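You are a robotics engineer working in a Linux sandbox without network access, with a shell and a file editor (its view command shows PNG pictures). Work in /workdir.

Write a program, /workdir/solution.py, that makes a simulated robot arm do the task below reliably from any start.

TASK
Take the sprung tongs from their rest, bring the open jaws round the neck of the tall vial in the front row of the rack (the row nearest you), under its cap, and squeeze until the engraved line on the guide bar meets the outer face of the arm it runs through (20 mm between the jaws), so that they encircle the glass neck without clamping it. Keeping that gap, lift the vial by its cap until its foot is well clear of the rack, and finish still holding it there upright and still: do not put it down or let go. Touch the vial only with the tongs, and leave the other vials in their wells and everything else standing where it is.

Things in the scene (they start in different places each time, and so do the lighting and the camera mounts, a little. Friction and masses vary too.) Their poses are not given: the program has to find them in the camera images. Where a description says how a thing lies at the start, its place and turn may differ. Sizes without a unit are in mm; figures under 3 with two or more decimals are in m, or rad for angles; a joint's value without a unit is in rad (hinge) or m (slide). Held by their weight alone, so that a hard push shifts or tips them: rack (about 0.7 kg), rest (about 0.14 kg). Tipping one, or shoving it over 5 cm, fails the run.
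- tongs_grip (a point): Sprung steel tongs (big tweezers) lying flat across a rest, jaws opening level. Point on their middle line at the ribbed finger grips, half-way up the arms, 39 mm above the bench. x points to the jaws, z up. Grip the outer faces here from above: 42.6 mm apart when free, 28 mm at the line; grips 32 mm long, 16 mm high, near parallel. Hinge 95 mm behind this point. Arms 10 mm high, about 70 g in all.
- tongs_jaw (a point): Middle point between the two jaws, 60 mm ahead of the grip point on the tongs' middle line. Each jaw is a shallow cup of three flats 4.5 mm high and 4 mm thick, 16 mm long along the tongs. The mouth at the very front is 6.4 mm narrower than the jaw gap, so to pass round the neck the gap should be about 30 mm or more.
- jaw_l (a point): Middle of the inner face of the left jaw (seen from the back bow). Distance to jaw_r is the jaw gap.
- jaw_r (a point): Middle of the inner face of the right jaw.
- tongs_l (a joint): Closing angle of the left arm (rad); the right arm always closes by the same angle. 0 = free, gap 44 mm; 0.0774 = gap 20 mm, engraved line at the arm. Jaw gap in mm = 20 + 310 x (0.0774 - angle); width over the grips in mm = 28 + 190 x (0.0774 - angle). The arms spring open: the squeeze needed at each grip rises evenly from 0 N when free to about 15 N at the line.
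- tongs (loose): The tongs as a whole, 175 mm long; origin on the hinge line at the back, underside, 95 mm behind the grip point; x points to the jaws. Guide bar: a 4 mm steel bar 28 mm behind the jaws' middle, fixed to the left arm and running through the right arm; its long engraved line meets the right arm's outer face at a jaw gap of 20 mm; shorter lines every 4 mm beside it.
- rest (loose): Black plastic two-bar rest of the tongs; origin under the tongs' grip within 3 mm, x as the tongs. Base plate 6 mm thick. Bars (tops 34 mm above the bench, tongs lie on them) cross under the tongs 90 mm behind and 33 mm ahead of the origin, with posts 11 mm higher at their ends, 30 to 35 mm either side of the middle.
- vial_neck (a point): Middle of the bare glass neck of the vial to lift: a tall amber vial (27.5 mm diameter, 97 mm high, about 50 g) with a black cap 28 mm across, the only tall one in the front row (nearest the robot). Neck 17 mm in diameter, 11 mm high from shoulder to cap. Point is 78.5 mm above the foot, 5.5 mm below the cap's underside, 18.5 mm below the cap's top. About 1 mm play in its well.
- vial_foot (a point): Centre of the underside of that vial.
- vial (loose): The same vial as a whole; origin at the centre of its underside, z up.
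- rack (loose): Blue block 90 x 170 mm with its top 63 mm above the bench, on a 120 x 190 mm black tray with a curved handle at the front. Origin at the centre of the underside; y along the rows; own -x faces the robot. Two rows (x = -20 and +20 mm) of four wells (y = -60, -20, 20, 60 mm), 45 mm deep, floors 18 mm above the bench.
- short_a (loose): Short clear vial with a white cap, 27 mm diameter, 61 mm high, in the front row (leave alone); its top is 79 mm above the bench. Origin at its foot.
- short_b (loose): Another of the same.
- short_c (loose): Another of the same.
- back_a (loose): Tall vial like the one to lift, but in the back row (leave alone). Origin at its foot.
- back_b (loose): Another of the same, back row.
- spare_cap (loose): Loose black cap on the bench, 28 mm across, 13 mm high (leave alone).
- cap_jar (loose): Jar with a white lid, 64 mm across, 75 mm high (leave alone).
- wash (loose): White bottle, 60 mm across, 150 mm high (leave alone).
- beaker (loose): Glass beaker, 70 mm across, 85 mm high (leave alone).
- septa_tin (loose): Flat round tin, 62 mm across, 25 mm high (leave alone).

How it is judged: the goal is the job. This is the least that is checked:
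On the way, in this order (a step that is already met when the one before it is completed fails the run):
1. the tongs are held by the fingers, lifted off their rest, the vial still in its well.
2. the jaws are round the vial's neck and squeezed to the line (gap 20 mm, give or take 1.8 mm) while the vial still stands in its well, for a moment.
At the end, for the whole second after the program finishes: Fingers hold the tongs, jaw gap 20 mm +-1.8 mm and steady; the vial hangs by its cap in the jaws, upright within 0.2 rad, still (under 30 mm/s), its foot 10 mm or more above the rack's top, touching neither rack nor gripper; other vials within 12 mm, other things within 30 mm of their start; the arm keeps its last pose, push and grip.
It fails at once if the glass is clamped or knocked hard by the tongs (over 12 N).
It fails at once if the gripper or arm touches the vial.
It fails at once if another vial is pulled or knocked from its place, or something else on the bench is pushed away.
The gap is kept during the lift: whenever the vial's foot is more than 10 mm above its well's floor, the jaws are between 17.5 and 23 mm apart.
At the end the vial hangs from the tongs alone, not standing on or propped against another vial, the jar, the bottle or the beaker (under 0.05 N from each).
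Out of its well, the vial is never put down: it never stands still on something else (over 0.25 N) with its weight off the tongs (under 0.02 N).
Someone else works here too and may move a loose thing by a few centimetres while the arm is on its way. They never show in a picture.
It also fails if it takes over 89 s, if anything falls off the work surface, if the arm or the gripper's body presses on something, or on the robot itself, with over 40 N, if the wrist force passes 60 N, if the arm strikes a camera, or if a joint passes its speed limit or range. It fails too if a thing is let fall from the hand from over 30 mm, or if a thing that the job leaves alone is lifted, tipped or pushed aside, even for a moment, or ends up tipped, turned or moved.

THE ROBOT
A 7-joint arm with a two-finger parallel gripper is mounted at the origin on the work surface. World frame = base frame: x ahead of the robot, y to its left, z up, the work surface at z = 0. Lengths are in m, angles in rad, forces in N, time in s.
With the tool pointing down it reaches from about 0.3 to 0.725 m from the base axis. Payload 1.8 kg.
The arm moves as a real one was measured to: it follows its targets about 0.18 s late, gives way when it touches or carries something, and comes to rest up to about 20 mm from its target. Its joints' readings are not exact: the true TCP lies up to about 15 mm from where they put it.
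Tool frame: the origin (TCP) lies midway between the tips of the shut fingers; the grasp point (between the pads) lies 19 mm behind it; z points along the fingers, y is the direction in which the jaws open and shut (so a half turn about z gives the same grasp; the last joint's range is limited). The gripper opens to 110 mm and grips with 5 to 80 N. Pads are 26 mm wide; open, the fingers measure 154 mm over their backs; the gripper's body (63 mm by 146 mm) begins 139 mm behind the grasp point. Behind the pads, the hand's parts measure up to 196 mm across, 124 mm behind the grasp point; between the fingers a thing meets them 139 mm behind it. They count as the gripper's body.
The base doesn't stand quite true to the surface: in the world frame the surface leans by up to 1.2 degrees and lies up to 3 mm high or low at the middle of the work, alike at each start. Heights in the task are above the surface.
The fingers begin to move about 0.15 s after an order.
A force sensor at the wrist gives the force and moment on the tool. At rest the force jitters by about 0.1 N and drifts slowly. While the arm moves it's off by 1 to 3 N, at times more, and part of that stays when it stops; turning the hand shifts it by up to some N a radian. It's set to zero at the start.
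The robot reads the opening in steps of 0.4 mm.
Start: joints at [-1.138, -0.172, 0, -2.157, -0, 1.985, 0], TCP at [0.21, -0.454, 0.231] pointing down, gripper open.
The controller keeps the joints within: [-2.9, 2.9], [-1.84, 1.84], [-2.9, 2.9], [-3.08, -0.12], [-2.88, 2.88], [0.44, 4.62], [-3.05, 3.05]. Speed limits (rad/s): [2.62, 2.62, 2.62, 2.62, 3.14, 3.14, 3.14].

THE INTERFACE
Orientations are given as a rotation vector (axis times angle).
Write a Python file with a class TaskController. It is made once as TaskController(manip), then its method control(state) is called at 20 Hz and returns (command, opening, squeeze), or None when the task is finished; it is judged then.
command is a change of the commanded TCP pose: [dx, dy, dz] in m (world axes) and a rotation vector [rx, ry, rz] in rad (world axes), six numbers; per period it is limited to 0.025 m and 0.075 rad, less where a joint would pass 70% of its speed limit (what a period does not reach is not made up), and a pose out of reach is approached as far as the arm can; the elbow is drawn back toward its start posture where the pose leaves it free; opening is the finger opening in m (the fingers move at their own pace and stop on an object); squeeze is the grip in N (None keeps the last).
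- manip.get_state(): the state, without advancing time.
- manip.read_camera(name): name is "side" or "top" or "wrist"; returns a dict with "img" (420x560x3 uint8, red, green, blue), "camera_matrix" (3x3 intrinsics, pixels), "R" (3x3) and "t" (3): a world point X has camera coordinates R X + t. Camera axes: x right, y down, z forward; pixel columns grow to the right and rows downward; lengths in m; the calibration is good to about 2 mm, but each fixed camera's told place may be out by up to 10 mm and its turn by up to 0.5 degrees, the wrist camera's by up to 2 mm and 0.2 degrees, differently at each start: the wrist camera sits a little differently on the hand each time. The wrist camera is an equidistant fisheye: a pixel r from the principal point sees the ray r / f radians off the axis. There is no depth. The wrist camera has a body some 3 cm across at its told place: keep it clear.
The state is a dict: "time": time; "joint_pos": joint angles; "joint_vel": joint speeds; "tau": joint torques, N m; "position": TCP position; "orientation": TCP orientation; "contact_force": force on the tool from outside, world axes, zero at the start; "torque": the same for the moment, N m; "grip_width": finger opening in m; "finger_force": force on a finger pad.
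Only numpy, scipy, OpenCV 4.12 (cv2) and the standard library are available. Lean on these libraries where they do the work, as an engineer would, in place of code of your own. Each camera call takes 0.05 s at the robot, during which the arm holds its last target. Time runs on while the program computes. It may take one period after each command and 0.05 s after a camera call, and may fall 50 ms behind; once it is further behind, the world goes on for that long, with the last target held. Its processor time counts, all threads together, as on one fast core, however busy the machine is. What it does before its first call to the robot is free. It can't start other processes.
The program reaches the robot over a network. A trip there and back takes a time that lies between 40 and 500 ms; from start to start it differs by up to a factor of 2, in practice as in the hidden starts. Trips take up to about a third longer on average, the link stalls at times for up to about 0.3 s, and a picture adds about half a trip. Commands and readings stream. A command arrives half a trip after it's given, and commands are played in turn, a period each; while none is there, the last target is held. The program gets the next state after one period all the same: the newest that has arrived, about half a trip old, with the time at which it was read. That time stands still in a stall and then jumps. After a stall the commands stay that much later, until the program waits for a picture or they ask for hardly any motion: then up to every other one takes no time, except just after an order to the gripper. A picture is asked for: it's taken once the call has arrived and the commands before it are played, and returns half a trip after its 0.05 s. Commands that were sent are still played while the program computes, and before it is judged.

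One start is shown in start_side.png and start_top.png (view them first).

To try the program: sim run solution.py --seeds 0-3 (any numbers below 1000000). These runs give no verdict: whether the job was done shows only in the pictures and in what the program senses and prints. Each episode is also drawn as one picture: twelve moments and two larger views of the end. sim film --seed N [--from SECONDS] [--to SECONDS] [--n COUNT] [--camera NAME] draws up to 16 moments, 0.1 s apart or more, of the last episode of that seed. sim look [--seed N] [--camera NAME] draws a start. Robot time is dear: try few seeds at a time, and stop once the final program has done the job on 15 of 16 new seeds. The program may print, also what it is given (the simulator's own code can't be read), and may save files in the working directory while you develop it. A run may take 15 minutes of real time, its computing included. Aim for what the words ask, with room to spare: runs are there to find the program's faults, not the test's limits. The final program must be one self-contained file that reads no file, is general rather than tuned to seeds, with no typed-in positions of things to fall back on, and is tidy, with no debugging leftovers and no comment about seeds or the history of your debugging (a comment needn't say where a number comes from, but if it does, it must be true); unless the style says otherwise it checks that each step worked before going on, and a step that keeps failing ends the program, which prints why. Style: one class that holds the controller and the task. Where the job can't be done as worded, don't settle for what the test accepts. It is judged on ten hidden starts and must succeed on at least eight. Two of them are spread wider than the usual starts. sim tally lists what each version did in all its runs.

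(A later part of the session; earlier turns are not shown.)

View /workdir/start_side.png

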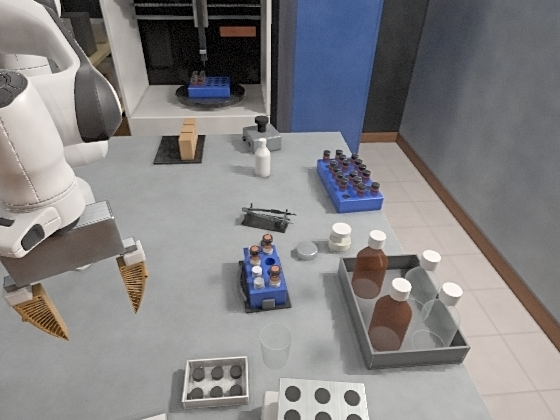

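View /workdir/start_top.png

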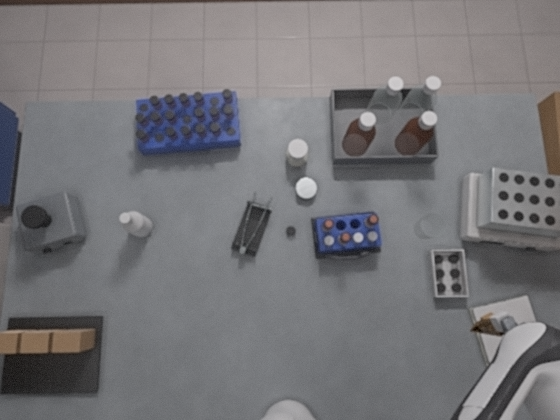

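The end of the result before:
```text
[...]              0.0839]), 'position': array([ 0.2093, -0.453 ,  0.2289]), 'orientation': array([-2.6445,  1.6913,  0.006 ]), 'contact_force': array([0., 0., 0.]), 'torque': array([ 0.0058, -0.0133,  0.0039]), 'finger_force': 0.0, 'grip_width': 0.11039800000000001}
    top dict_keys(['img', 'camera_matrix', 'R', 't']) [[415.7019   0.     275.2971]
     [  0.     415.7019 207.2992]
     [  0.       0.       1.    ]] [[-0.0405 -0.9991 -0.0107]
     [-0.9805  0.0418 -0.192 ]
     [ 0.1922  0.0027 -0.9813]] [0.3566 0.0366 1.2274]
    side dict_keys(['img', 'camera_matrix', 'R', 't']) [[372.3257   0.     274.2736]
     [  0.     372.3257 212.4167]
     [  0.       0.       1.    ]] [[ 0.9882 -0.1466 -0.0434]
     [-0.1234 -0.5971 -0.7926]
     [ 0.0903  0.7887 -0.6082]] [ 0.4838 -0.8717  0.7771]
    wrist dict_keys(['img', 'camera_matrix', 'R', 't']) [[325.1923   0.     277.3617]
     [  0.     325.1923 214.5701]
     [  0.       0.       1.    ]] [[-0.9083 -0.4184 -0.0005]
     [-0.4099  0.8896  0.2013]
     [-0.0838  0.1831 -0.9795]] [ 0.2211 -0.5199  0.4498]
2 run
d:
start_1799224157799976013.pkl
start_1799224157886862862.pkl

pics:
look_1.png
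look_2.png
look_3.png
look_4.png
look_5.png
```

```bash
cd /workdir; cat > a0.py <<'E'
import numpy as np,pickle,glob,cv2
from scipy.spatial.transform import Rotation as Ro
np.set_printoptions(precision=4,suppress=True)
for i,f in enumerate(sorted(glob.glob('d/start*'))):
    o=pickle.load(open(f,'rb'));st=o['state'];Rt=Ro.from_rotvec(st['orientation']).as_matrix()
    w=o['wrist'];print(Rt);print(Rt.T@w['R'].T, Rt.T@(-w['R'].T@w['t']-st['position']))
    # ortho view
    t=o['top'];xs=np.arange(0.85,0.25,-0.0007);ys=np.arange(0.45,-0.45,-0.0007)
    X,Y=np.meshgrid(xs,ys,indexing='ij');P=np.stack([X,Y,0*X+0.04],-1)@t['R'].T+t['t'];u=P@t['camera_matrix'].T;u=(u[...,:2]/u[...,2:]).astype('f4')
    cv2.imwrite('pics/o%d.png'%i,cv2.remap(t['img'],u[...,0],u[...,1],cv2.INTER_CUBIC)[...,::-1])
E
python3 a0.py
```

View /workdir/pics/o0.png

```text
[[ 0.4194 -0.9078 -0.0019]
 [-0.9078 -0.4194  0.0041]
 [-0.0045  0.     -1.    ]]
[[-0.0011 -0.9804 -0.1969]
 [ 1.     -0.001  -0.0007]
 [ 0.0005 -0.1969  0.9804]] [ 0.0647  0.0173 -0.2212]
[[ 0.4194 -0.9078 -0.0019]
 [-0.9078 -0.4194  0.0041]
 [-0.0045 -0.     -1.    ]]
[[-0.0011 -0.9804 -0.1969]
 [ 1.     -0.001  -0.0007]
 [ 0.0005 -0.1969  0.9804]] [ 0.0647  0.0173 -0.2212]
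```

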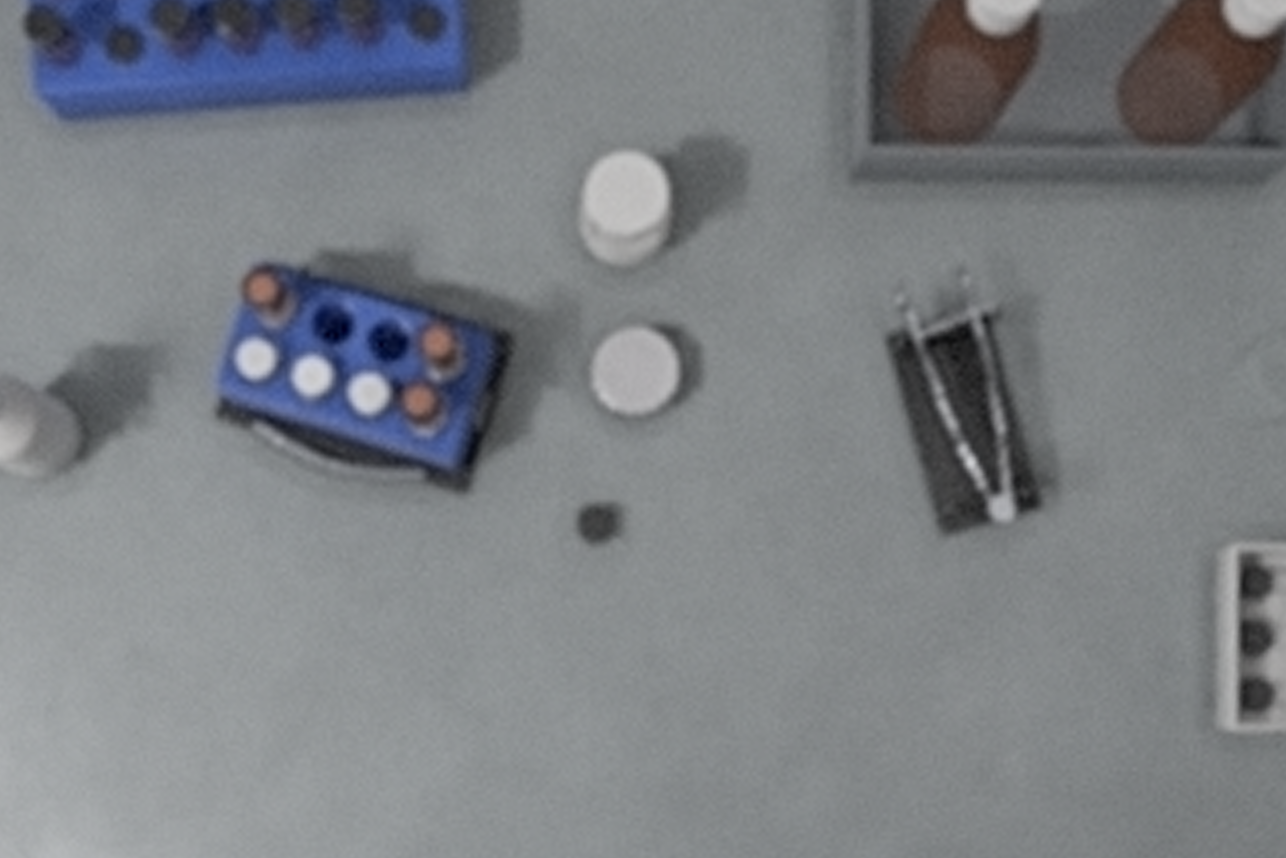

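```bash
cd /workdir; mkdir -p looks; for s in $(seq 2 21); do p=$(sim look --seed $s --camera top | awk '{print $2}'); mv $p looks/top_$s.png; done; python3 - <<'E'
import cv2,numpy as np
ims=[cv2.resize(cv2.imread('looks/top_%d.png'%s)[120:330,100:460],None,fx=1.1,fy=1.1,interpolation=cv2.INTER_CUBIC) for s in range(2,22)]
cv2.imwrite('pics/m.png',np.vstack([np.hstack(ims[i*4:i*4+4]) for i in range(5)]))
E
```

View /workdir/pics/m.png

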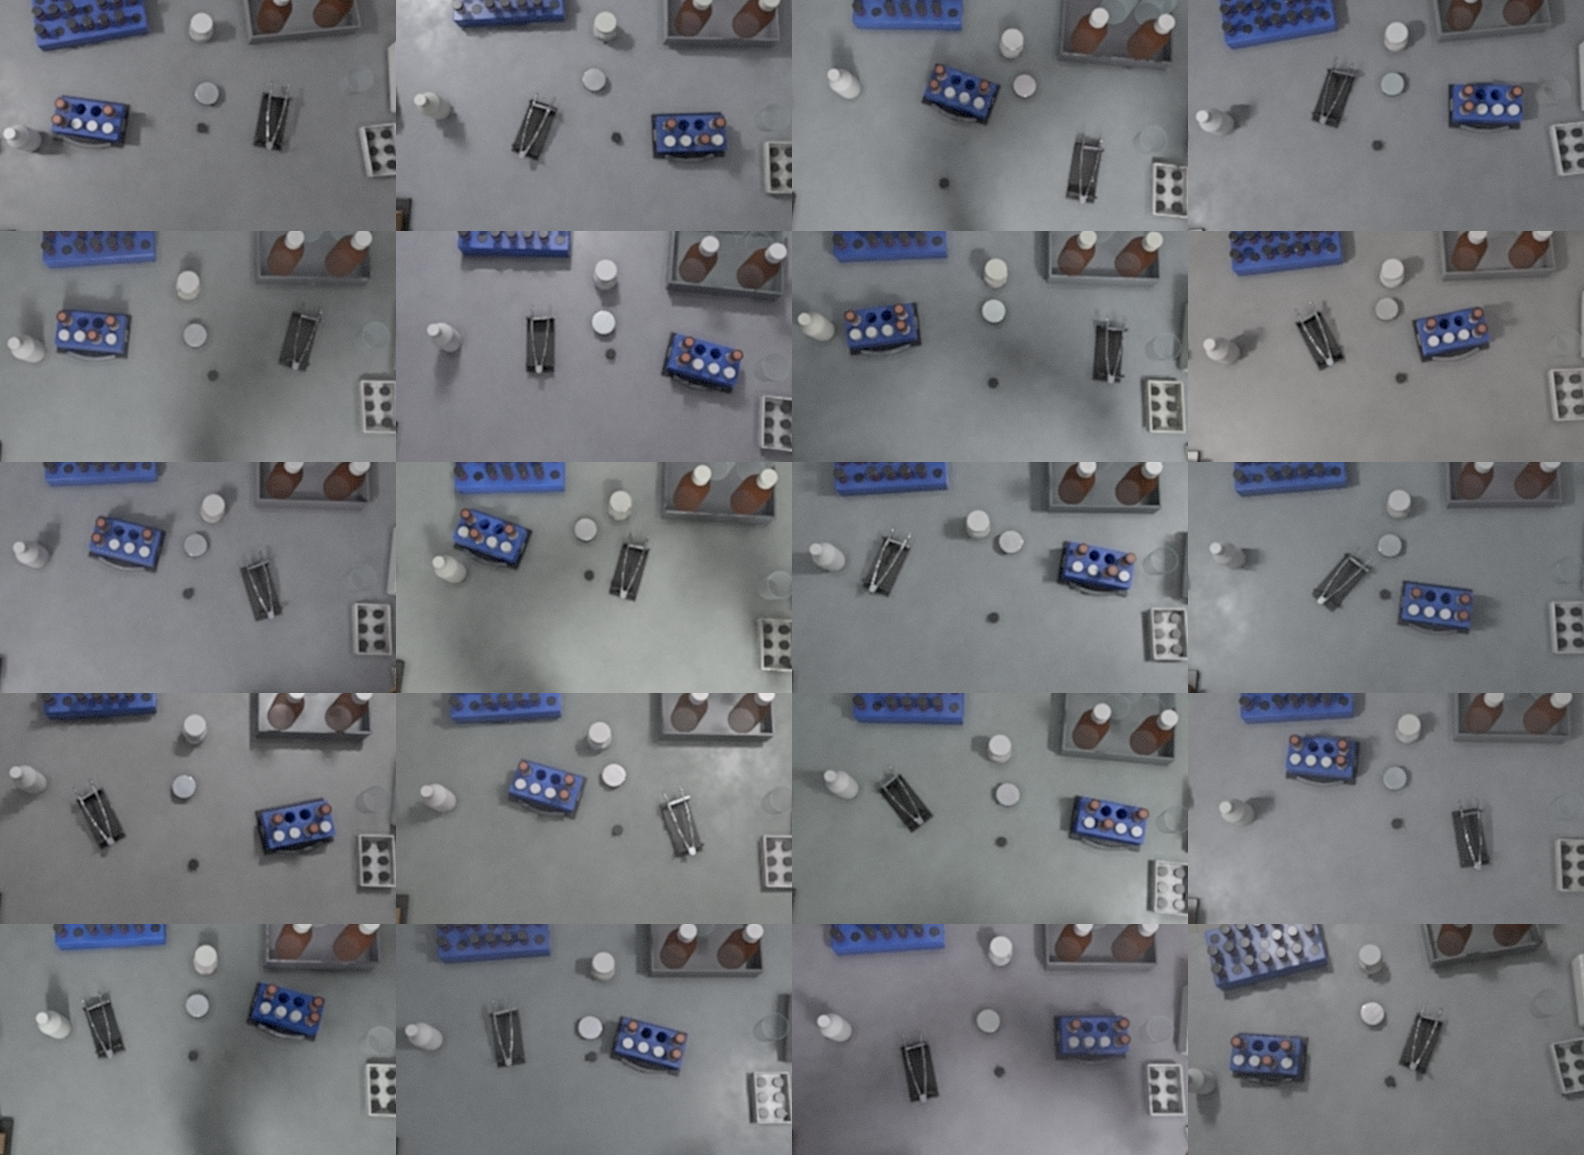

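```bash
cd /workdir; cat > probe1.py <<'E'
import numpy as np, pickle, time, os
from scipy.spatial.transform import Rotation as Ro
np.set_printoptions(precision=4,suppress=True)
def down(yaw): return Ro.from_euler('z',yaw)*Ro.from_euler('x',np.pi)
class TaskController:
    def __init__(s, m):
        s.m=m; s.g=None; s.log=[]; s.pics=[]; s.open=0.065; s.sq=30
    def control(s, st):
        s.st=st
        if s.g is None:
            s.p=st['position'].copy(); s.R=Ro.from_rotvec(st['orientation']); s.g=s.run()
        s.log.append((dict(st),s.p.copy(),s.R.as_rotvec(),s.open))
        try: c=next(s.g)
        except StopIteration:
            pickle.dump((s.log,s.pics),open('/workdir/d/p1.pkl','wb')); return None
        return c,s.open,s.sq
    def move(s,p,R,v=0.25,w=0.8,T=None):
        p0,R0=s.p.copy(),s.R; d=np.array(p)-p0; r=(R*R0.inv()).as_rotvec()
        T=T or max(0.3,1.5*np.linalg.norm(d)/v,1.5*np.linalg.norm(r)/w); n=int(T/.05+.99); a0=0
        for i in range(1,n+1):
            u=i/n; a=u*u*(3-2*u); s.p=p0+a*d; s.R=Ro.from_rotvec(a*r)*R0
            yield np.r_[d,r]*(a-a0); a0=a
    def wait(s,T):
        for i in range(int(T/.05)): yield np.zeros(6)
    def pic(s,tag):
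        c=s.m.read_camera('wrist'); st=s.m.get_state(); s.pics.append((tag,c,st))
        print(tag,st['time'],'err',(st['position']-s.p)*1e3,(Ro.from_rotvec(st['orientation'])*s.R.inv()).as_rotvec(),st['contact_force'])
    def run(s):
        R=down(0.30)
        yield from s.move([0.58,-0.22,0.17],R); yield from s.wait(1); s.pic('t170')
        yield from s.move([0.58,-0.22,0.09],R); yield from s.wait(1); s.pic('t90')
        for k in range(6):
            yield from s.move(s.p+[0.002,0,0],R,T=.1); yield from s.wait(.5)
        s.pic('t90b')
        for k in range(6):
            yield from s.move(s.p+[0,0,-0.002],R,T=.1); yield from s.wait(.5)
        for k in range(6):
            yield from s.move(s.p+[0,-0.002,0],R,T=.1); yield from s.wait(.5)
        s.pic('t78')
        yield from s.move([0.58,-0.22,0.2],R)
        R=down(-0.28)
        yield from s.move([0.48,0.17,0.2],R); yield from s.wait(1); s.pic('r200')
        yield from s.move([0.46,0.175,0.14],R); yield from s.wait(1); s.pic('r140')
        yield from s.move([0.46,0.175,0.09],R); yield from s.wait(1); s.pic('r90')
        s.open=0.028;yield from s.wait(1); s.pic('r90c')
E
sim run probe1.py --seeds 0; python3 - <<'E'
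import pickle,cv2,numpy as np
np.set_printoptions(precision=1,suppress=True,linewidth=200)
from scipy.spatial.transform import Rotation as Ro
log,pics=pickle.load(open('d/p1.pkl','rb'))
for t,c,st in pics: cv2.imwrite('pics/p1_%s.png'%t,cv2.resize(c['img'][...,::-1],None,fx=2.5,fy=2.5,interpolation=cv2.INTER_CUBIC))
for st,p,r,o in log[::3]: print('%.2f'%st['time'],p*1e3,st['position']*1e3,1e3*(Ro.from_rotvec(st['orientation'])*Ro.from_rotvec(r).inv()).as_rotvec(),st['contact_force'],round(st['grip_width']*1e3,1))
E
```

```text
seed 0: ran (27.37 s)
  peaks (forces smoothed over 0.04 s; joint_speed as a share of its limit): {'wrist_N': 2.04, 'joint_speed': 0.25}
  printed:
    t170 3.9083 err [-1.7933  0.6365 -3.272 ] [-0.0007 -0.006  -0.0137] [-6.1788 -3.3813 -0.3518]
    t90 5.6667 err [-3.9279  0.6136 -6.2842] [ 0.005   0.0167 -0.0115] [-6.2929 -3.6053  0.3567]
    t90b 9.5333 err [-6.6016 -1.1822 -1.0407] [-0.0096  0.0066 -0.0087] [-6.19   -3.7846 -0.198 ]
    t78 17.0 err [-8.2548  0.9656 -0.3182] [-0.0088  0.015  -0.0076] [-6.3506 -3.4517  0.092 ]
    r200 21.4667 err [-0.4562 -4.1624 -1.9629] [-0.0139  0.0172  0.0108] [-4.7642 -1.1853 -0.1061]
    r140 23.1417 err [-3.9492 -3.6371 -4.3932] [-0.008   0.0191  0.0083] [-4.5102 -0.7994 -0.1244]
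    r90 24.7167 err [-5.7908 -1.5615 -4.8257] [0.0015 0.022  0.0044] [-4.5363 -1.1104 -0.1477]
    r90c 26.0 err [-5.8274 -1.4347 -4.8057] [0.0019 0.0221 0.0041] [-4.3313 -0.9754 -0.0263]
seed 0 drawn, picture: /workdir/pics/film_3_0.png
1 run
0.00 [ 209.3 -453.   228.9] [ 209.3 -453.   228.9] [0. 0. 0.] [0. 0. 0.] 110.4
0.08 [ 212.6 -450.9  228.4] [ 209.3 -453.   228.9] [  0.    0.  -12.8] [-0.2 -0.3  0.1] 110.4
0.23 [ 222.  -445.   226.9] [ 209.3 -453.   228.9] [  0.1   0.2 -49.3] [ 0.3  0.1 -0.2] 110.4
0.38 [ 236.7 -435.7  224.6] [ 210.4 -452.3  228.8] [   0.3    0.7 -103.7] [-1.  -0.4  0.5] 70.7
0.53 [ 256.1 -423.6  221.5] [ 217.  -448.1  227.7] [   1.8    3.2 -155.3] [-0.9 -0.2 -0.9] 65.3
0.68 [ 279.2 -409.   217.8] [ 230.4 -439.   225.4] [   4.6    8.2 -194.6] [-2.   0.2  0.6] 64.9
0.83 [ 305.4 -392.6  213.7] [ 249.4 -425.4  222.4] [   7.1   15.  -221.4] [-2.3 -0.7  0.3] 64.9
0.97 [ 333.9 -374.7  209.1] [ 269.9 -411.8  219.6] [   4.6   18.7 -250. ] [-2.7 -0.5 -0.4] 64.9
1.13 [ 363.9 -355.8  204.4] [ 295.8 -394.7  216.2] [  -0.6   20.7 -261.7] [-1.6  0.6 -0.1] 64.9
1.28 [ 394.6 -336.5  199.5] [ 323.  -377.   211.8] [  -5.1   20.9 -272.4] [-3.6 -0.2  0.5] 64.9
1.43 [ 425.4 -317.2  194.6] [ 349.5 -358.3  205.8] [  -8.2   19.9 -283.4] [-3.  -0.6 -1.4] 64.9
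1.57 [ 455.4 -298.3  189.8] [ 378.1 -337.5  199.5] [  -9.4   18.9 -281.9] [-4.3 -0.  -0.3] 64.9
1.73 [ 483.9 -280.4  185.3] [ 408.4 -317.3  194.8] [  -8.1   15.6 -274.5] [-3.8  0.1 -0.4] 64.9
1.88 [ 510.1 -263.9  181.1] [ 438.8 -297.3  190.6] [  -3.3   11.2 -261. ] [-4.5 -1.4  0.2] 64.9
2.02 [ 533.2 -249.4  177.4] [ 468.2 -277.5  186.2] [   4.9    7.1 -241.4] [-4.4 -1.3 -0.4] 64.9
2.17 [ 552.5 -237.3  174.4] [ 495.2 -259.6  182. ] [  11.2    4.7 -214.2] [-6.5 -1.9  0.1] 64.9
2.33 [ 567.3 -228.   172. ] [ 520.5 -244.4  177.7] [  11.7    2.8 -174.2] [-5.2 -1.   0.1] 64.9
2.48 [ 576.7 -222.1  170.5] [ 540.4 -233.4  174.1] [  11.4    0.1 -136.7] [-6.3 -2.4 -0.2] 64.9
2.62 [ 580. -220.  170.] [ 557.7 -224.2  170.9] [ 11.1  -3.5 -87.4] [-5.6 -3.5 -0.2] 64.9
2.78 [ 580. -220.  170.] [ 570.9 -217.4  168.4] [ 11.8  -7.2 -43.1] [-4.9 -3.1 -1.3] 64.9
2.92 [ 580. -220.  170.] [ 577.4 -214.   167.2] [ 13.3  -9.6 -24.1] [-5.2 -3.3 -0.3] 64.9
3.08 [ 580. -220.  170.] [ 578.9 -214.8  166.9] [ 11.9 -10.1 -18.2] [-5.9 -3.3 -0.2] 64.9
3.23 [ 580. -220.  170.] [ 578.7 -216.7  167.2] [  9.1  -9.9 -16.8] [-6.2 -3.9 -0.5] 64.9
3.38 [ 580. -220.  170.] [ 578.5 -217.7  167.1] [  6.7  -9.1 -16.1] [-6.5 -3.8 -0.1] 64.9
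3.53 [ 580. -220.  170.] [ 578.5 -218.1  167. ] [  4.4  -8.1 -15.2] [-6.2 -3.3 -0.2] 64.9
3.95 [ 580.  -220.   167.8] [ 578.2 -219.4  166.7] [ -1.1  -5.9 -13.6] [-6.3 -3.5 -0.2] 64.9
4.10 [ 580.  -220.   141.8] [ 578.2 -219.5  166.7] [ -1.5  -5.7 -13.4] [-6.5 -3.7 -0.1] 64.9
4.25 [ 580.  -220.   107.3] [ 577.9 -219.7  166. ] [ -1.5  -4.5 -13.5] [-6.3 -3.7  1.1] 64.9
4.40 [ 580. -220.   90.] [ 577.3 -219.4  154. ] [  1.6   1.7 -13.7] [-7.1 -3.2  2.2] 64.9
4.55 [ 580. -220.   90.] [ 578.  -218.6  122.4] [  6.7   2.9 -13.7] [-5.3 -2.5 -0.7] 64.9
4.70 [ 580. -220.   90.] [ 576.2 -216.9   91.2] [ 14.6  12.1 -14.1] [-6.8 -4.2 -1.7] 64.9
4.86 [ 580. -220.   90.] [ 575.7 -216.9   81.8] [ 16.2  17.  -14.5] [-6.5 -3.7 -0.9] 64.9
5.00 [ 580. -220.   90.] [ 576.5 -217.5   83.1] [ 13.2  14.8 -14.1] [-6.3 -3.6  0.2] 64.9
5.15 [ 580. -220.   90.] [ 576.7 -217.9   84. ] [ 10.7  14.2 -13.4] [-6.7 -3.6 -0.1] 64.9
5.30 [ 580. -220.   90.] [ 576.6 -218.3   84. ] [  8.9  14.9 -12.8] [-6.2 -3.5 -0.3] 64.9
5.72 [ 581. -220.   90.] [ 576.  -219.5   83.7] [  4.6  16.8 -11.3] [-6.3 -3.7  0.2] 64.9
5.88 [ 582. -220.   90.] [ 576.  -219.5   83.7] [  4.2  16.9 -11.2] [-6.4 -3.8  0.1] 64.9
6.02 [ 582. -220.   90.] [ 576.2 -219.6   83.8] [  3.7  16.7 -11. ] [-6.5 -3.4 -0. ] 64.9
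6.17 [ 582. -220.   90.] [ 577.  -219.8   84.4] [  2.   15.8 -10.5] [-6.7 -3.5  0.2] 64.9
6.33 [ 583. -220.   90.] [ 577.2 -220.    84.6] [  0.5  15.9 -10.1] [-6.3 -3.9  0.1] 64.9
6.47 [ 584. -220.   90.] [ 577.  -220.3   84.5] [-0.7 16.5 -9.8] [-6.5 -3.5  0.1] 64.9
6.62 [ 584. -220.   90.] [ 577.3 -220.7   84.8] [-2.2 16.3 -9.5] [-6.7 -3.5  0. ] 64.9
6.78 [ 584. -220.   90.] [ 578.2 -220.9   85.6] [-3.9 15.1 -8.8] [-6.3 -3.7  0. ] 64.9
6.92 [ 585. -220.   90.] [ 578.4 -221.1   85.7] [-5.1 15.1 -8.5] [-6.5 -3.2 -0.2] 64.9
7.07 [ 586. -220.   90.] [ 578.3 -221.3   85.7] [-5.8 15.4 -8.5] [-6.4 -3.5  0. ] 64.9
7.22 [ 586. -220.   90.] [ 578.7 -221.4   86. ] [-6.2 14.9 -8.6] [-6.5 -3.4 -0.1] 64.9
7.38 [ 586. -220.   90.] [ 579.6 -221.2   86.7] [-6.9 13.4 -8.6] [-5.8 -3.5 -0.2] 64.9
7.53 [ 587. -220.   90.] [ 579.9 -221.2   86.9] [-7.  13.  -8.5] [-6.3 -3.6 -0.2] 64.9
7.67 [ 588. -220.   90.] [ 579.9 -221.2   86.8] [-7.  13.1 -8.6] [-6.3 -3.5 -0.5] 64.9
7.82 [ 588. -220.   90.] [ 580.2 -221.3   87.1] [-7.3 12.6 -8.7] [-6.3 -3.2 -0.2] 64.9
7.97 [ 588. -220.   90.] [ 581.2 -221.2   87.8] [-7.9 11.  -8.6] [-6.4 -3.6 -0.1] 64.9
8.12 [ 589. -220.   90.] [ 581.5 -221.1   88. ] [-8.1 10.6 -8.6] [-6.4 -3.5 -0. ] 64.9
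8.27 [ 590. -220.   90.] [ 581.5 -221.1   88. ] [-8.1 10.6 -8.7] [-6.3 -3.3 -0. ] 64.9
8.42 [ 590. -220.   90.] [ 581.8 -221.2   88.3] [-8.4 10.1 -8.7] [-6.4 -3.6 -0. ] 64.9
8.57 [ 590. -220.   90.] [ 582.8 -221.    89. ] [-8.9  8.5 -8.5] [-6.3 -3.7 -0.2] 64.9
8.72 [ 591. -220.   90.] [ 583.1 -221.    89.2] [-9.1  8.1 -8.6] [-6.3 -3.6  0.1] 64.9
8.88 [ 592. -220.   90.] [ 583.  -221.    89.2] [-9.1  8.1 -8.7] [-6.4 -3.8 -0.3] 64.9
9.03 [ 592. -220.   90.] [ 583.6 -221.1   89.3] [-9.3  7.6 -8.7] [-6.4 -3.8  0.2] 64.9
9.17 [ 592. -220.   90.] [ 584.9 -221.1   89.3] [-9.5  6.6 -8.4] [-6.3 -3.7  0. ] 64.9
9.58 [ 592. -220.   89.] [ 585.4 -221.2   89. ] [-9.6  6.6 -8.8] [-6.4 -3.7 -0. ] 64.9
9.74 [ 592. -220.   88.] [ 585.4 -221.2   89. ] [-9.6  6.5 -8.8] [-6.9 -3.6  0. ] 64.9
9.88 [ 592. -220.   88.] [ 585.3 -221.2   88.7] [-9.4  7.  -8.8] [-6.4 -3.9 -0.1] 64.9
10.03 [ 592. -220.   88.] [ 584.9 -221.    87.6] [-8.8  8.6 -8.8] [-6.2 -3.4 -0.3] 64.9
10.18 [ 592. -220.   87.] [ 584.7 -220.9   87. ] [-8.5  9.5 -8.8] [-6.3 -3.6 -0.2] 64.9
10.34 [ 592. -220.   86.] [ 584.7 -220.9   87. ] [-8.5  9.5 -8.8] [-6.3 -3.7  0. ] 64.9
10.48 [ 592. -220.   86.] [ 584.6 -220.9   86.8] [-8.3  9.8 -8.8] [-6.1 -3.6  0.2] 64.9
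10.63 [ 592. -220.   86.] [ 584.3 -220.8   85.8] [-7.8 11.3 -8.7] [-6.1 -3.9  0.3] 64.9
10.79 [ 592. -220.   85.] [ 584.1 -220.7   85.3] [-7.5 12.1 -8.7] [-6.5 -3.7  0. ] 64.9
10.93 [ 592. -220.   84.] [ 584.1 -220.7   85.3] [-7.4 12.1 -8.7] [-6.2 -3.8  0. ] 64.9
11.08 [ 592. -220.   84.] [ 584.  -220.6   85. ] [-7.3 12.5 -8.7] [-6.3 -3.9 -0.1] 64.9
11.23 [ 592. -220.   84.] [ 583.6 -220.5   84. ] [-6.7 13.9 -8.7] [-6.3 -3.3 -0.1] 64.9
11.39 [ 592. -220.   83.] [ 583.4 -220.4   83.5] [-6.4 14.7 -8.7] [-6.5 -3.7  0.2] 64.9
11.53 [ 592. -220.   82.] [ 583.4 -220.4   83.5] [-6.4 14.8 -8.7] [-6.6 -3.7  0.4] 64.9
11.68 [ 592. -220.   82.] [ 583.3 -220.4   83.2] [-6.2 15.1 -8.7] [-6.3 -3.6  0.5] 64.9
11.83 [ 592. -220.   82.] [ 583.  -220.2   82.3] [-5.7 16.5 -8.7] [-6.5 -3.7 -0.1] 64.9
11.98 [ 592. -220.   81.] [ 582.9 -220.2   81.7] [-5.5 17.  -8.7] [-6.  -3.6  0.1] 64.9
12.14 [ 592. -220.   80.] [ 582.9 -220.2   81.7] [-5.5 17.  -8.7] [-6.2 -3.6 -0.1] 64.9
12.28 [ 592. -220.   80.] [ 583.1 -220.3   81.5] [-5.6 16.7 -8.7] [-6.2 -3.6  0. ] 64.9
12.43 [ 592. -220.   80.] [ 583.2 -220.3   80.4] [-5.5 16.7 -8.6] [-6.6 -3.4  0.1] 64.9
12.58 [ 592. -220.   79.] [ 583.2 -220.3   79.8] [-5.4 17.1 -8.6] [-6.2 -3.5 -0. ] 64.9
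12.74 [ 592. -220.   78.] [ 583.2 -220.3   79.8] [-5.4 17.  -8.6] [-6.2 -3.6  0.2] 64.9
12.88 [ 592. -220.   78.] [ 583.4 -220.3   79.5] [-5.5 16.7 -8.6] [-6.3 -3.5  0.3] 64.9
13.04 [ 592. -220.   78.] [ 583.5 -220.4   78.5] [-5.4 16.7 -8.6] [-6.2 -3.6  0.4] 64.9
13.18 [ 592. -221.   78.] [ 583.5 -220.4   77.9] [-5.3 17.1 -8.6] [-6.3 -3.5  0. ] 64.9
13.33 [ 592. -222.   78.] [ 583.5 -220.4   77.9] [-5.3 17.  -8.6] [-6.4 -3.5  0. ] 64.9
13.48 [ 592. -222.   78.] [ 583.4 -220.8   77.9] [-5.3 17.  -8.4] [-6.5 -3.2  0.1] 64.9
13.64 [ 592. -222.   78.] [ 583.  -221.9   77.9] [-5.6 17.1 -8.5] [-6.3 -3.8 -0.1] 64.9
13.79 [ 592. -223.   78.] [ 582.9 -222.2   77.9] [-5.7 17.1 -8.6] [-6.5 -3.7 -0. ] 64.9
13.94 [ 592. -224.   78.] [ 582.9 -222.2   77.9] [-5.6 17.1 -8.6] [-6.4 -3.6  0.1] 64.9
14.08 [ 592. -224.   78.] [ 582.8 -222.5   77.9] [-5.7 17.1 -8.3] [-6.3 -3.5  0.4] 64.9
14.23 [ 592. -224.   78.] [ 582.6 -223.5   77.9] [-6.  17.  -8.4] [-6.4 -3.8  0.3] 64.9
14.38 [ 592. -225.   78.] [ 582.5 -223.8   77.9] [-6.1 17.  -8.4] [-6.4 -3.7 -0.2] 64.9
14.54 [ 592. -226.   78.] [ 582.5 -223.8   77.9] [-6.  17.  -8.4] [-6.3 -3.7  0.1] 64.9
14.69 [ 592. -226.   78.] [ 582.6 -224.2   77.9] [-6.2 16.8 -8.1] [-6.4 -3.5  0.1] 64.9
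14.83 [ 592. -226.   78.] [ 582.7 -225.3   77.9] [-6.5 16.5 -8.2] [-6.7 -3.6 -0.1] 64.9
14.99 [ 592. -227.   78.] [ 582.8 -225.6   77.8] [-6.6 16.5 -8.2] [-6.  -3.5  0. ] 64.9
15.13 [ 592. -228.   78.] [ 582.8 -225.6   77.8] [-6.6 16.5 -8.2] [-6.2 -3.5  0.2] 64.9
15.28 [ 592. -228.   78.] [ 582.9 -226.    77.9] [-6.8 16.3 -8. ] [-6.2 -3.3  0. ] 64.9
15.43 [ 592. -228.   78.] [ 583.  -227.1   77.9] [-7.2 16.  -8. ] [-6.4 -3.6 -0. ] 64.9
15.58 [ 592. -229.   78.] [ 583.1 -227.4   77.8] [-7.3 16.  -8. ] [-6.3 -3.6 -0. ] 64.9
15.73 [ 592. -230.   78.] [ 583.1 -227.4   77.8] [-7.3 16.  -8. ] [-6.4 -3.5  0. ] 64.9
15.88 [ 592. -230.   78.] [ 583.2 -227.8   77.8] [-7.5 15.8 -7.8] [-6.1 -3.5 -0.2] 64.9
16.03 [ 592. -230.   78.] [ 583.3 -228.9   77.9] [-7.9 15.4 -7.8] [-6.2 -3.7  0.2] 64.9
16.18 [ 592. -231.   78.] [ 583.4 -229.2   77.8] [-8.  15.4 -7.8] [-6.5 -3.6  0. ] 64.9
16.33 [ 592. -232.   78.] [ 583.4 -229.2   77.7] [-8.  15.5 -7.8] [-6.4 -3.6  0.1] 64.9
16.48 [ 592. -232.   78.] [ 583.5 -229.6   77.8] [-8.2 15.3 -7.5] [-6.1 -3.6 -0.2] 64.9
16.63 [ 592. -232.   78.] [ 583.7 -230.7   77.8] [-8.7 14.9 -7.5] [-6.3 -3.7  0. ] 64.9
17.05 [ 591.8 -231.8   79.6] [ 583.7 -231.    77.7] [-8.8 14.9 -7.6] [-6.3 -3.6 -0.1] 64.9
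17.20 [ 589.9 -229.9   99.4] [ 583.8 -231.    77.7] [-8.8 14.9 -7.6] [-6.3 -3.6  0.1] 64.9
17.35 [ 586.6 -226.6  132.9] [ 584.4 -231.3   78.3] [-9.3 13.7 -7.6] [-6.6 -3.5 -0.9] 64.9
17.51 [ 583.1 -223.1  168.4] [ 589.6 -233.4   86.3] [-13.4   3.4  -7.8] [-6.  -3.6 -2.6] 64.9
17.66 [ 580.6 -220.6  194.1] [ 590.1 -234.   111.7] [-14.6   2.8  -8.6] [-6.7 -2.4 -1.2] 64.9
17.80 [ 579.9 -219.5  200. ] [ 588.1 -232.4  148.7] [-16.2   0.2  -7.9] [-5.6 -4.   1. ] 64.9
17.95 [ 578.1 -212.6  200. ] [ 585.  -229.3  184.7] [-18.6  -6.3   3.5] [-6.7 -1.9  2.4] 64.9
18.11 [ 574.5 -198.4  200. ] [ 582.8 -226.8  201.4] [-20.2 -11.6  26. ] [-6.9 -3.5  1. ] 64.9
18.26 [ 569.2 -177.9  200. ] [ 582.3 -222.7  200.3] [-17.4  -8.1  57.8] [-6.7 -4.4  0.1] 64.9
18.41 [ 562.6 -152.2  200. ] [ 580.5 -211.8  195.5] [-12.7   1.7  81.4] [-6.4 -4.5  0.4] 64.9
18.56 [ 555.  -122.4  200. ] [ 576.7 -191.6  193.1] [-7.6 11.1 99.2] [-7.4 -4.   1. ] 64.9
18.70 [546.6 -89.6 200. ] [ 570.7 -166.   194. ] [ -4.2  17.7 115.4] [-5.3 -4.  -0.3] 64.9
18.85 [537.6 -54.7 200. ] [ 562.4 -135.2  196. ] [ -2.9  22.7 126. ] [-6.5 -2.3 -0.2] 64.9
19.00 [528.5 -19.  200. ] [ 553.8 -102.1  197.1] [ -4.5  23.9 132.9] [-6.4 -4.4 -0.1] 64.9
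19.15 [519.4  16.5 200. ] [544.5 -66.9 197.2] [ -6.2  24.4 135.9] [-6.5 -3.8  0.6] 64.9
19.30 [510.6  50.8 200. ] [534.8 -30.6 197.1] [ -7.6  24.6 135. ] [-7.  -2.5  0.2] 64.9
19.45 [502.4  82.7 200. ] [524.9   5.5 197.1] [ -9.3  24.1 130.3] [-6.5 -1.2  0.3] 64.9
19.61 [495.1 111.3 200. ] [514.7  42.1 197.3] [-11.6  23.2 119. ] [-5.  -0.9 -1.2] 64.9
19.75 [488.9 135.4 200. ] [506.1  72.5 197.4] [-13.6  22.  109.3] [-6.2 -2.   0.2] 64.9
19.91 [484.1 153.9 200. ] [497.5 102.9 197.4] [-15.9  20.7  90.8] [-5.5 -1.8 -0.1] 64.9
20.05 [481.1 165.8 200. ] [491.1 126.  197.3] [-17.7  19.5  73. ] [-5.3 -1.8 -1. ] 64.9
20.20 [480. 170. 200.] [485.8 145.1 197.3] [-19.4  18.2  49.2] [-4.9 -1.3  0.4] 64.9
20.36 [480. 170. 200.] [481.8 158.3 197.3] [-20.2  17.1  27.3] [-5.3 -0.8 -0.2] 64.9
20.50 [480. 170. 200.] [479.9 164.1 197.3] [-20.4  16.6  18.2] [-4.7 -0.9 -0.2] 64.9
20.66 [480. 170. 200.] [479.5 165.3 197.3] [-20.2  16.6  14.7] [-4.6 -1.  -0.3] 64.9
20.80 [480. 170. 200.] [479.8 164.7 197.4] [-19.   16.7  12.9] [-4.4 -1.3 -0. ] 64.9
20.96 [480. 170. 200.] [479.9 164.5 197.6] [-17.7  16.8  11.9] [-4.4 -1.2  0. ] 64.9
21.10 [480. 170. 200.] [479.8 164.9 197.7] [-16.5  16.9  11.5] [-4.6 -1.   0.2] 64.9
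21.52 [479.1 170.2 197.4] [479.5 165.9 198.1] [-13.6  17.2  10.7] [-4.6 -1.2  0.3] 64.9
21.68 [470.  172.5 170. ] [479.5 166.  198.1] [-13.3  17.2  10.6] [-4.6 -1.2 -0.2] 64.9
21.82 [460.9 174.8 142.6] [479.4 166.3 196.3] [-12.6  15.6  10.3] [-3.6 -1.   1.5] 64.9
21.98 [460. 175. 140.] [475.2 168.6 178.4] [-10.4   8.5   9.9] [-4.4 -1.3  1.8] 64.9
22.12 [460. 175. 140.] [462.8 171.  149.7] [-11.6  13.   10.9] [-5.2 -1.7 -1.1] 64.9
22.27 [460. 175. 140.] [455.  171.4 135.8] [-13.4  21.6  11.4] [-5.1 -0.7 -0.9] 64.9
22.42 [460. 175. 140.] [455.4 171.1 135.2] [-11.9  19.9   9.8] [-4.6 -1.   0. ] 64.9
22.57 [460. 175. 140.] [456.2 170.6 135.4] [-10.5  18.7   7.8] [-4.4 -1.2  0.2] 64.9
22.72 [460. 175. 140.] [456.2 170.7 135.5] [-9.8 18.7  7.7] [-4.5 -1.1  0.2] 64.9
22.88 [460. 175. 140.] [456.1 171.  135.5] [-9.1 18.8  8.2] [-4.7 -0.7  0. ] 64.9
23.29 [460. 175. 115.] [456.  171.4 135.6] [-7.7 19.1  8.2] [-4.4 -0.8  0.1] 64.9
23.45 [460. 175.  90.] [456.3 171.6 135.6] [-7.3 18.1  8. ] [-4.8 -1.1  0.7] 64.9
23.60 [460. 175.  90.] [458.8 172.9 125.7] [-1.4  5.9  6.4] [-3.6 -0.8  2.1] 64.9
23.75 [460. 175.  90.] [456.  173.1 100. ] [ 1.3 11.2  5.1] [-5.4 -0.6 -0.9] 64.9
23.90 [460. 175.  90.] [453.5 172.8  86. ] [ 0.3 23.3  4.7] [-4.2 -0.8 -1.1] 64.9
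24.04 [460. 175.  90.] [454.  173.   85.1] [ 0.8 22.9  4.4] [-4.6 -0.8 -0.1] 64.9
24.20 [460. 175.  90.] [454.2 173.3  85.2] [ 1.2 22.   4.5] [-4.3 -1.   0.1] 64.9
24.34 [460. 175.  90.] [454.2 173.4  85.2] [ 1.3 21.9  4.5] [-4.5 -1.4  0. ] 64.9
24.77 [460. 175.  90.] [454.2 173.4  85.2] [ 1.5 22.   4.4] [-4.5 -1.2 -0.1] 64.9
24.93 [460. 175.  90.] [454.2 173.5  85.2] [ 1.6 22.   4.4] [-4.5 -0.9  0. ] 64.9
25.07 [460. 175.  90.] [454.2 173.5  85.2] [ 1.6 22.   4.3] [-4.4 -0.9  0.1] 55.8
25.23 [460. 175.  90.] [454.2 173.4  85.2] [ 1.6 22.   4.3] [-4.3 -1.  -0.1] 29.4
25.37 [460. 175.  90.] [454.2 173.5  85.2] [ 1.7 22.   4.3] [-4.6 -1.  -0. ] 27.9
25.52 [460. 175.  90.] [454.2 173.5  85.2] [ 1.8 22.   4.2] [-4.4 -0.8 -0.1] 27.9
25.68 [460. 175.  90.] [454.2 173.5  85.2] [ 1.8 22.1  4.2] [-4.5 -1.   0. ] 27.9
```

View /workdir/pics/p1_t170.png

View /workdir/pics/p1_t78.png

View /workdir/pics/p1_r90c.png

View /workdir/pics/film_3_0.png

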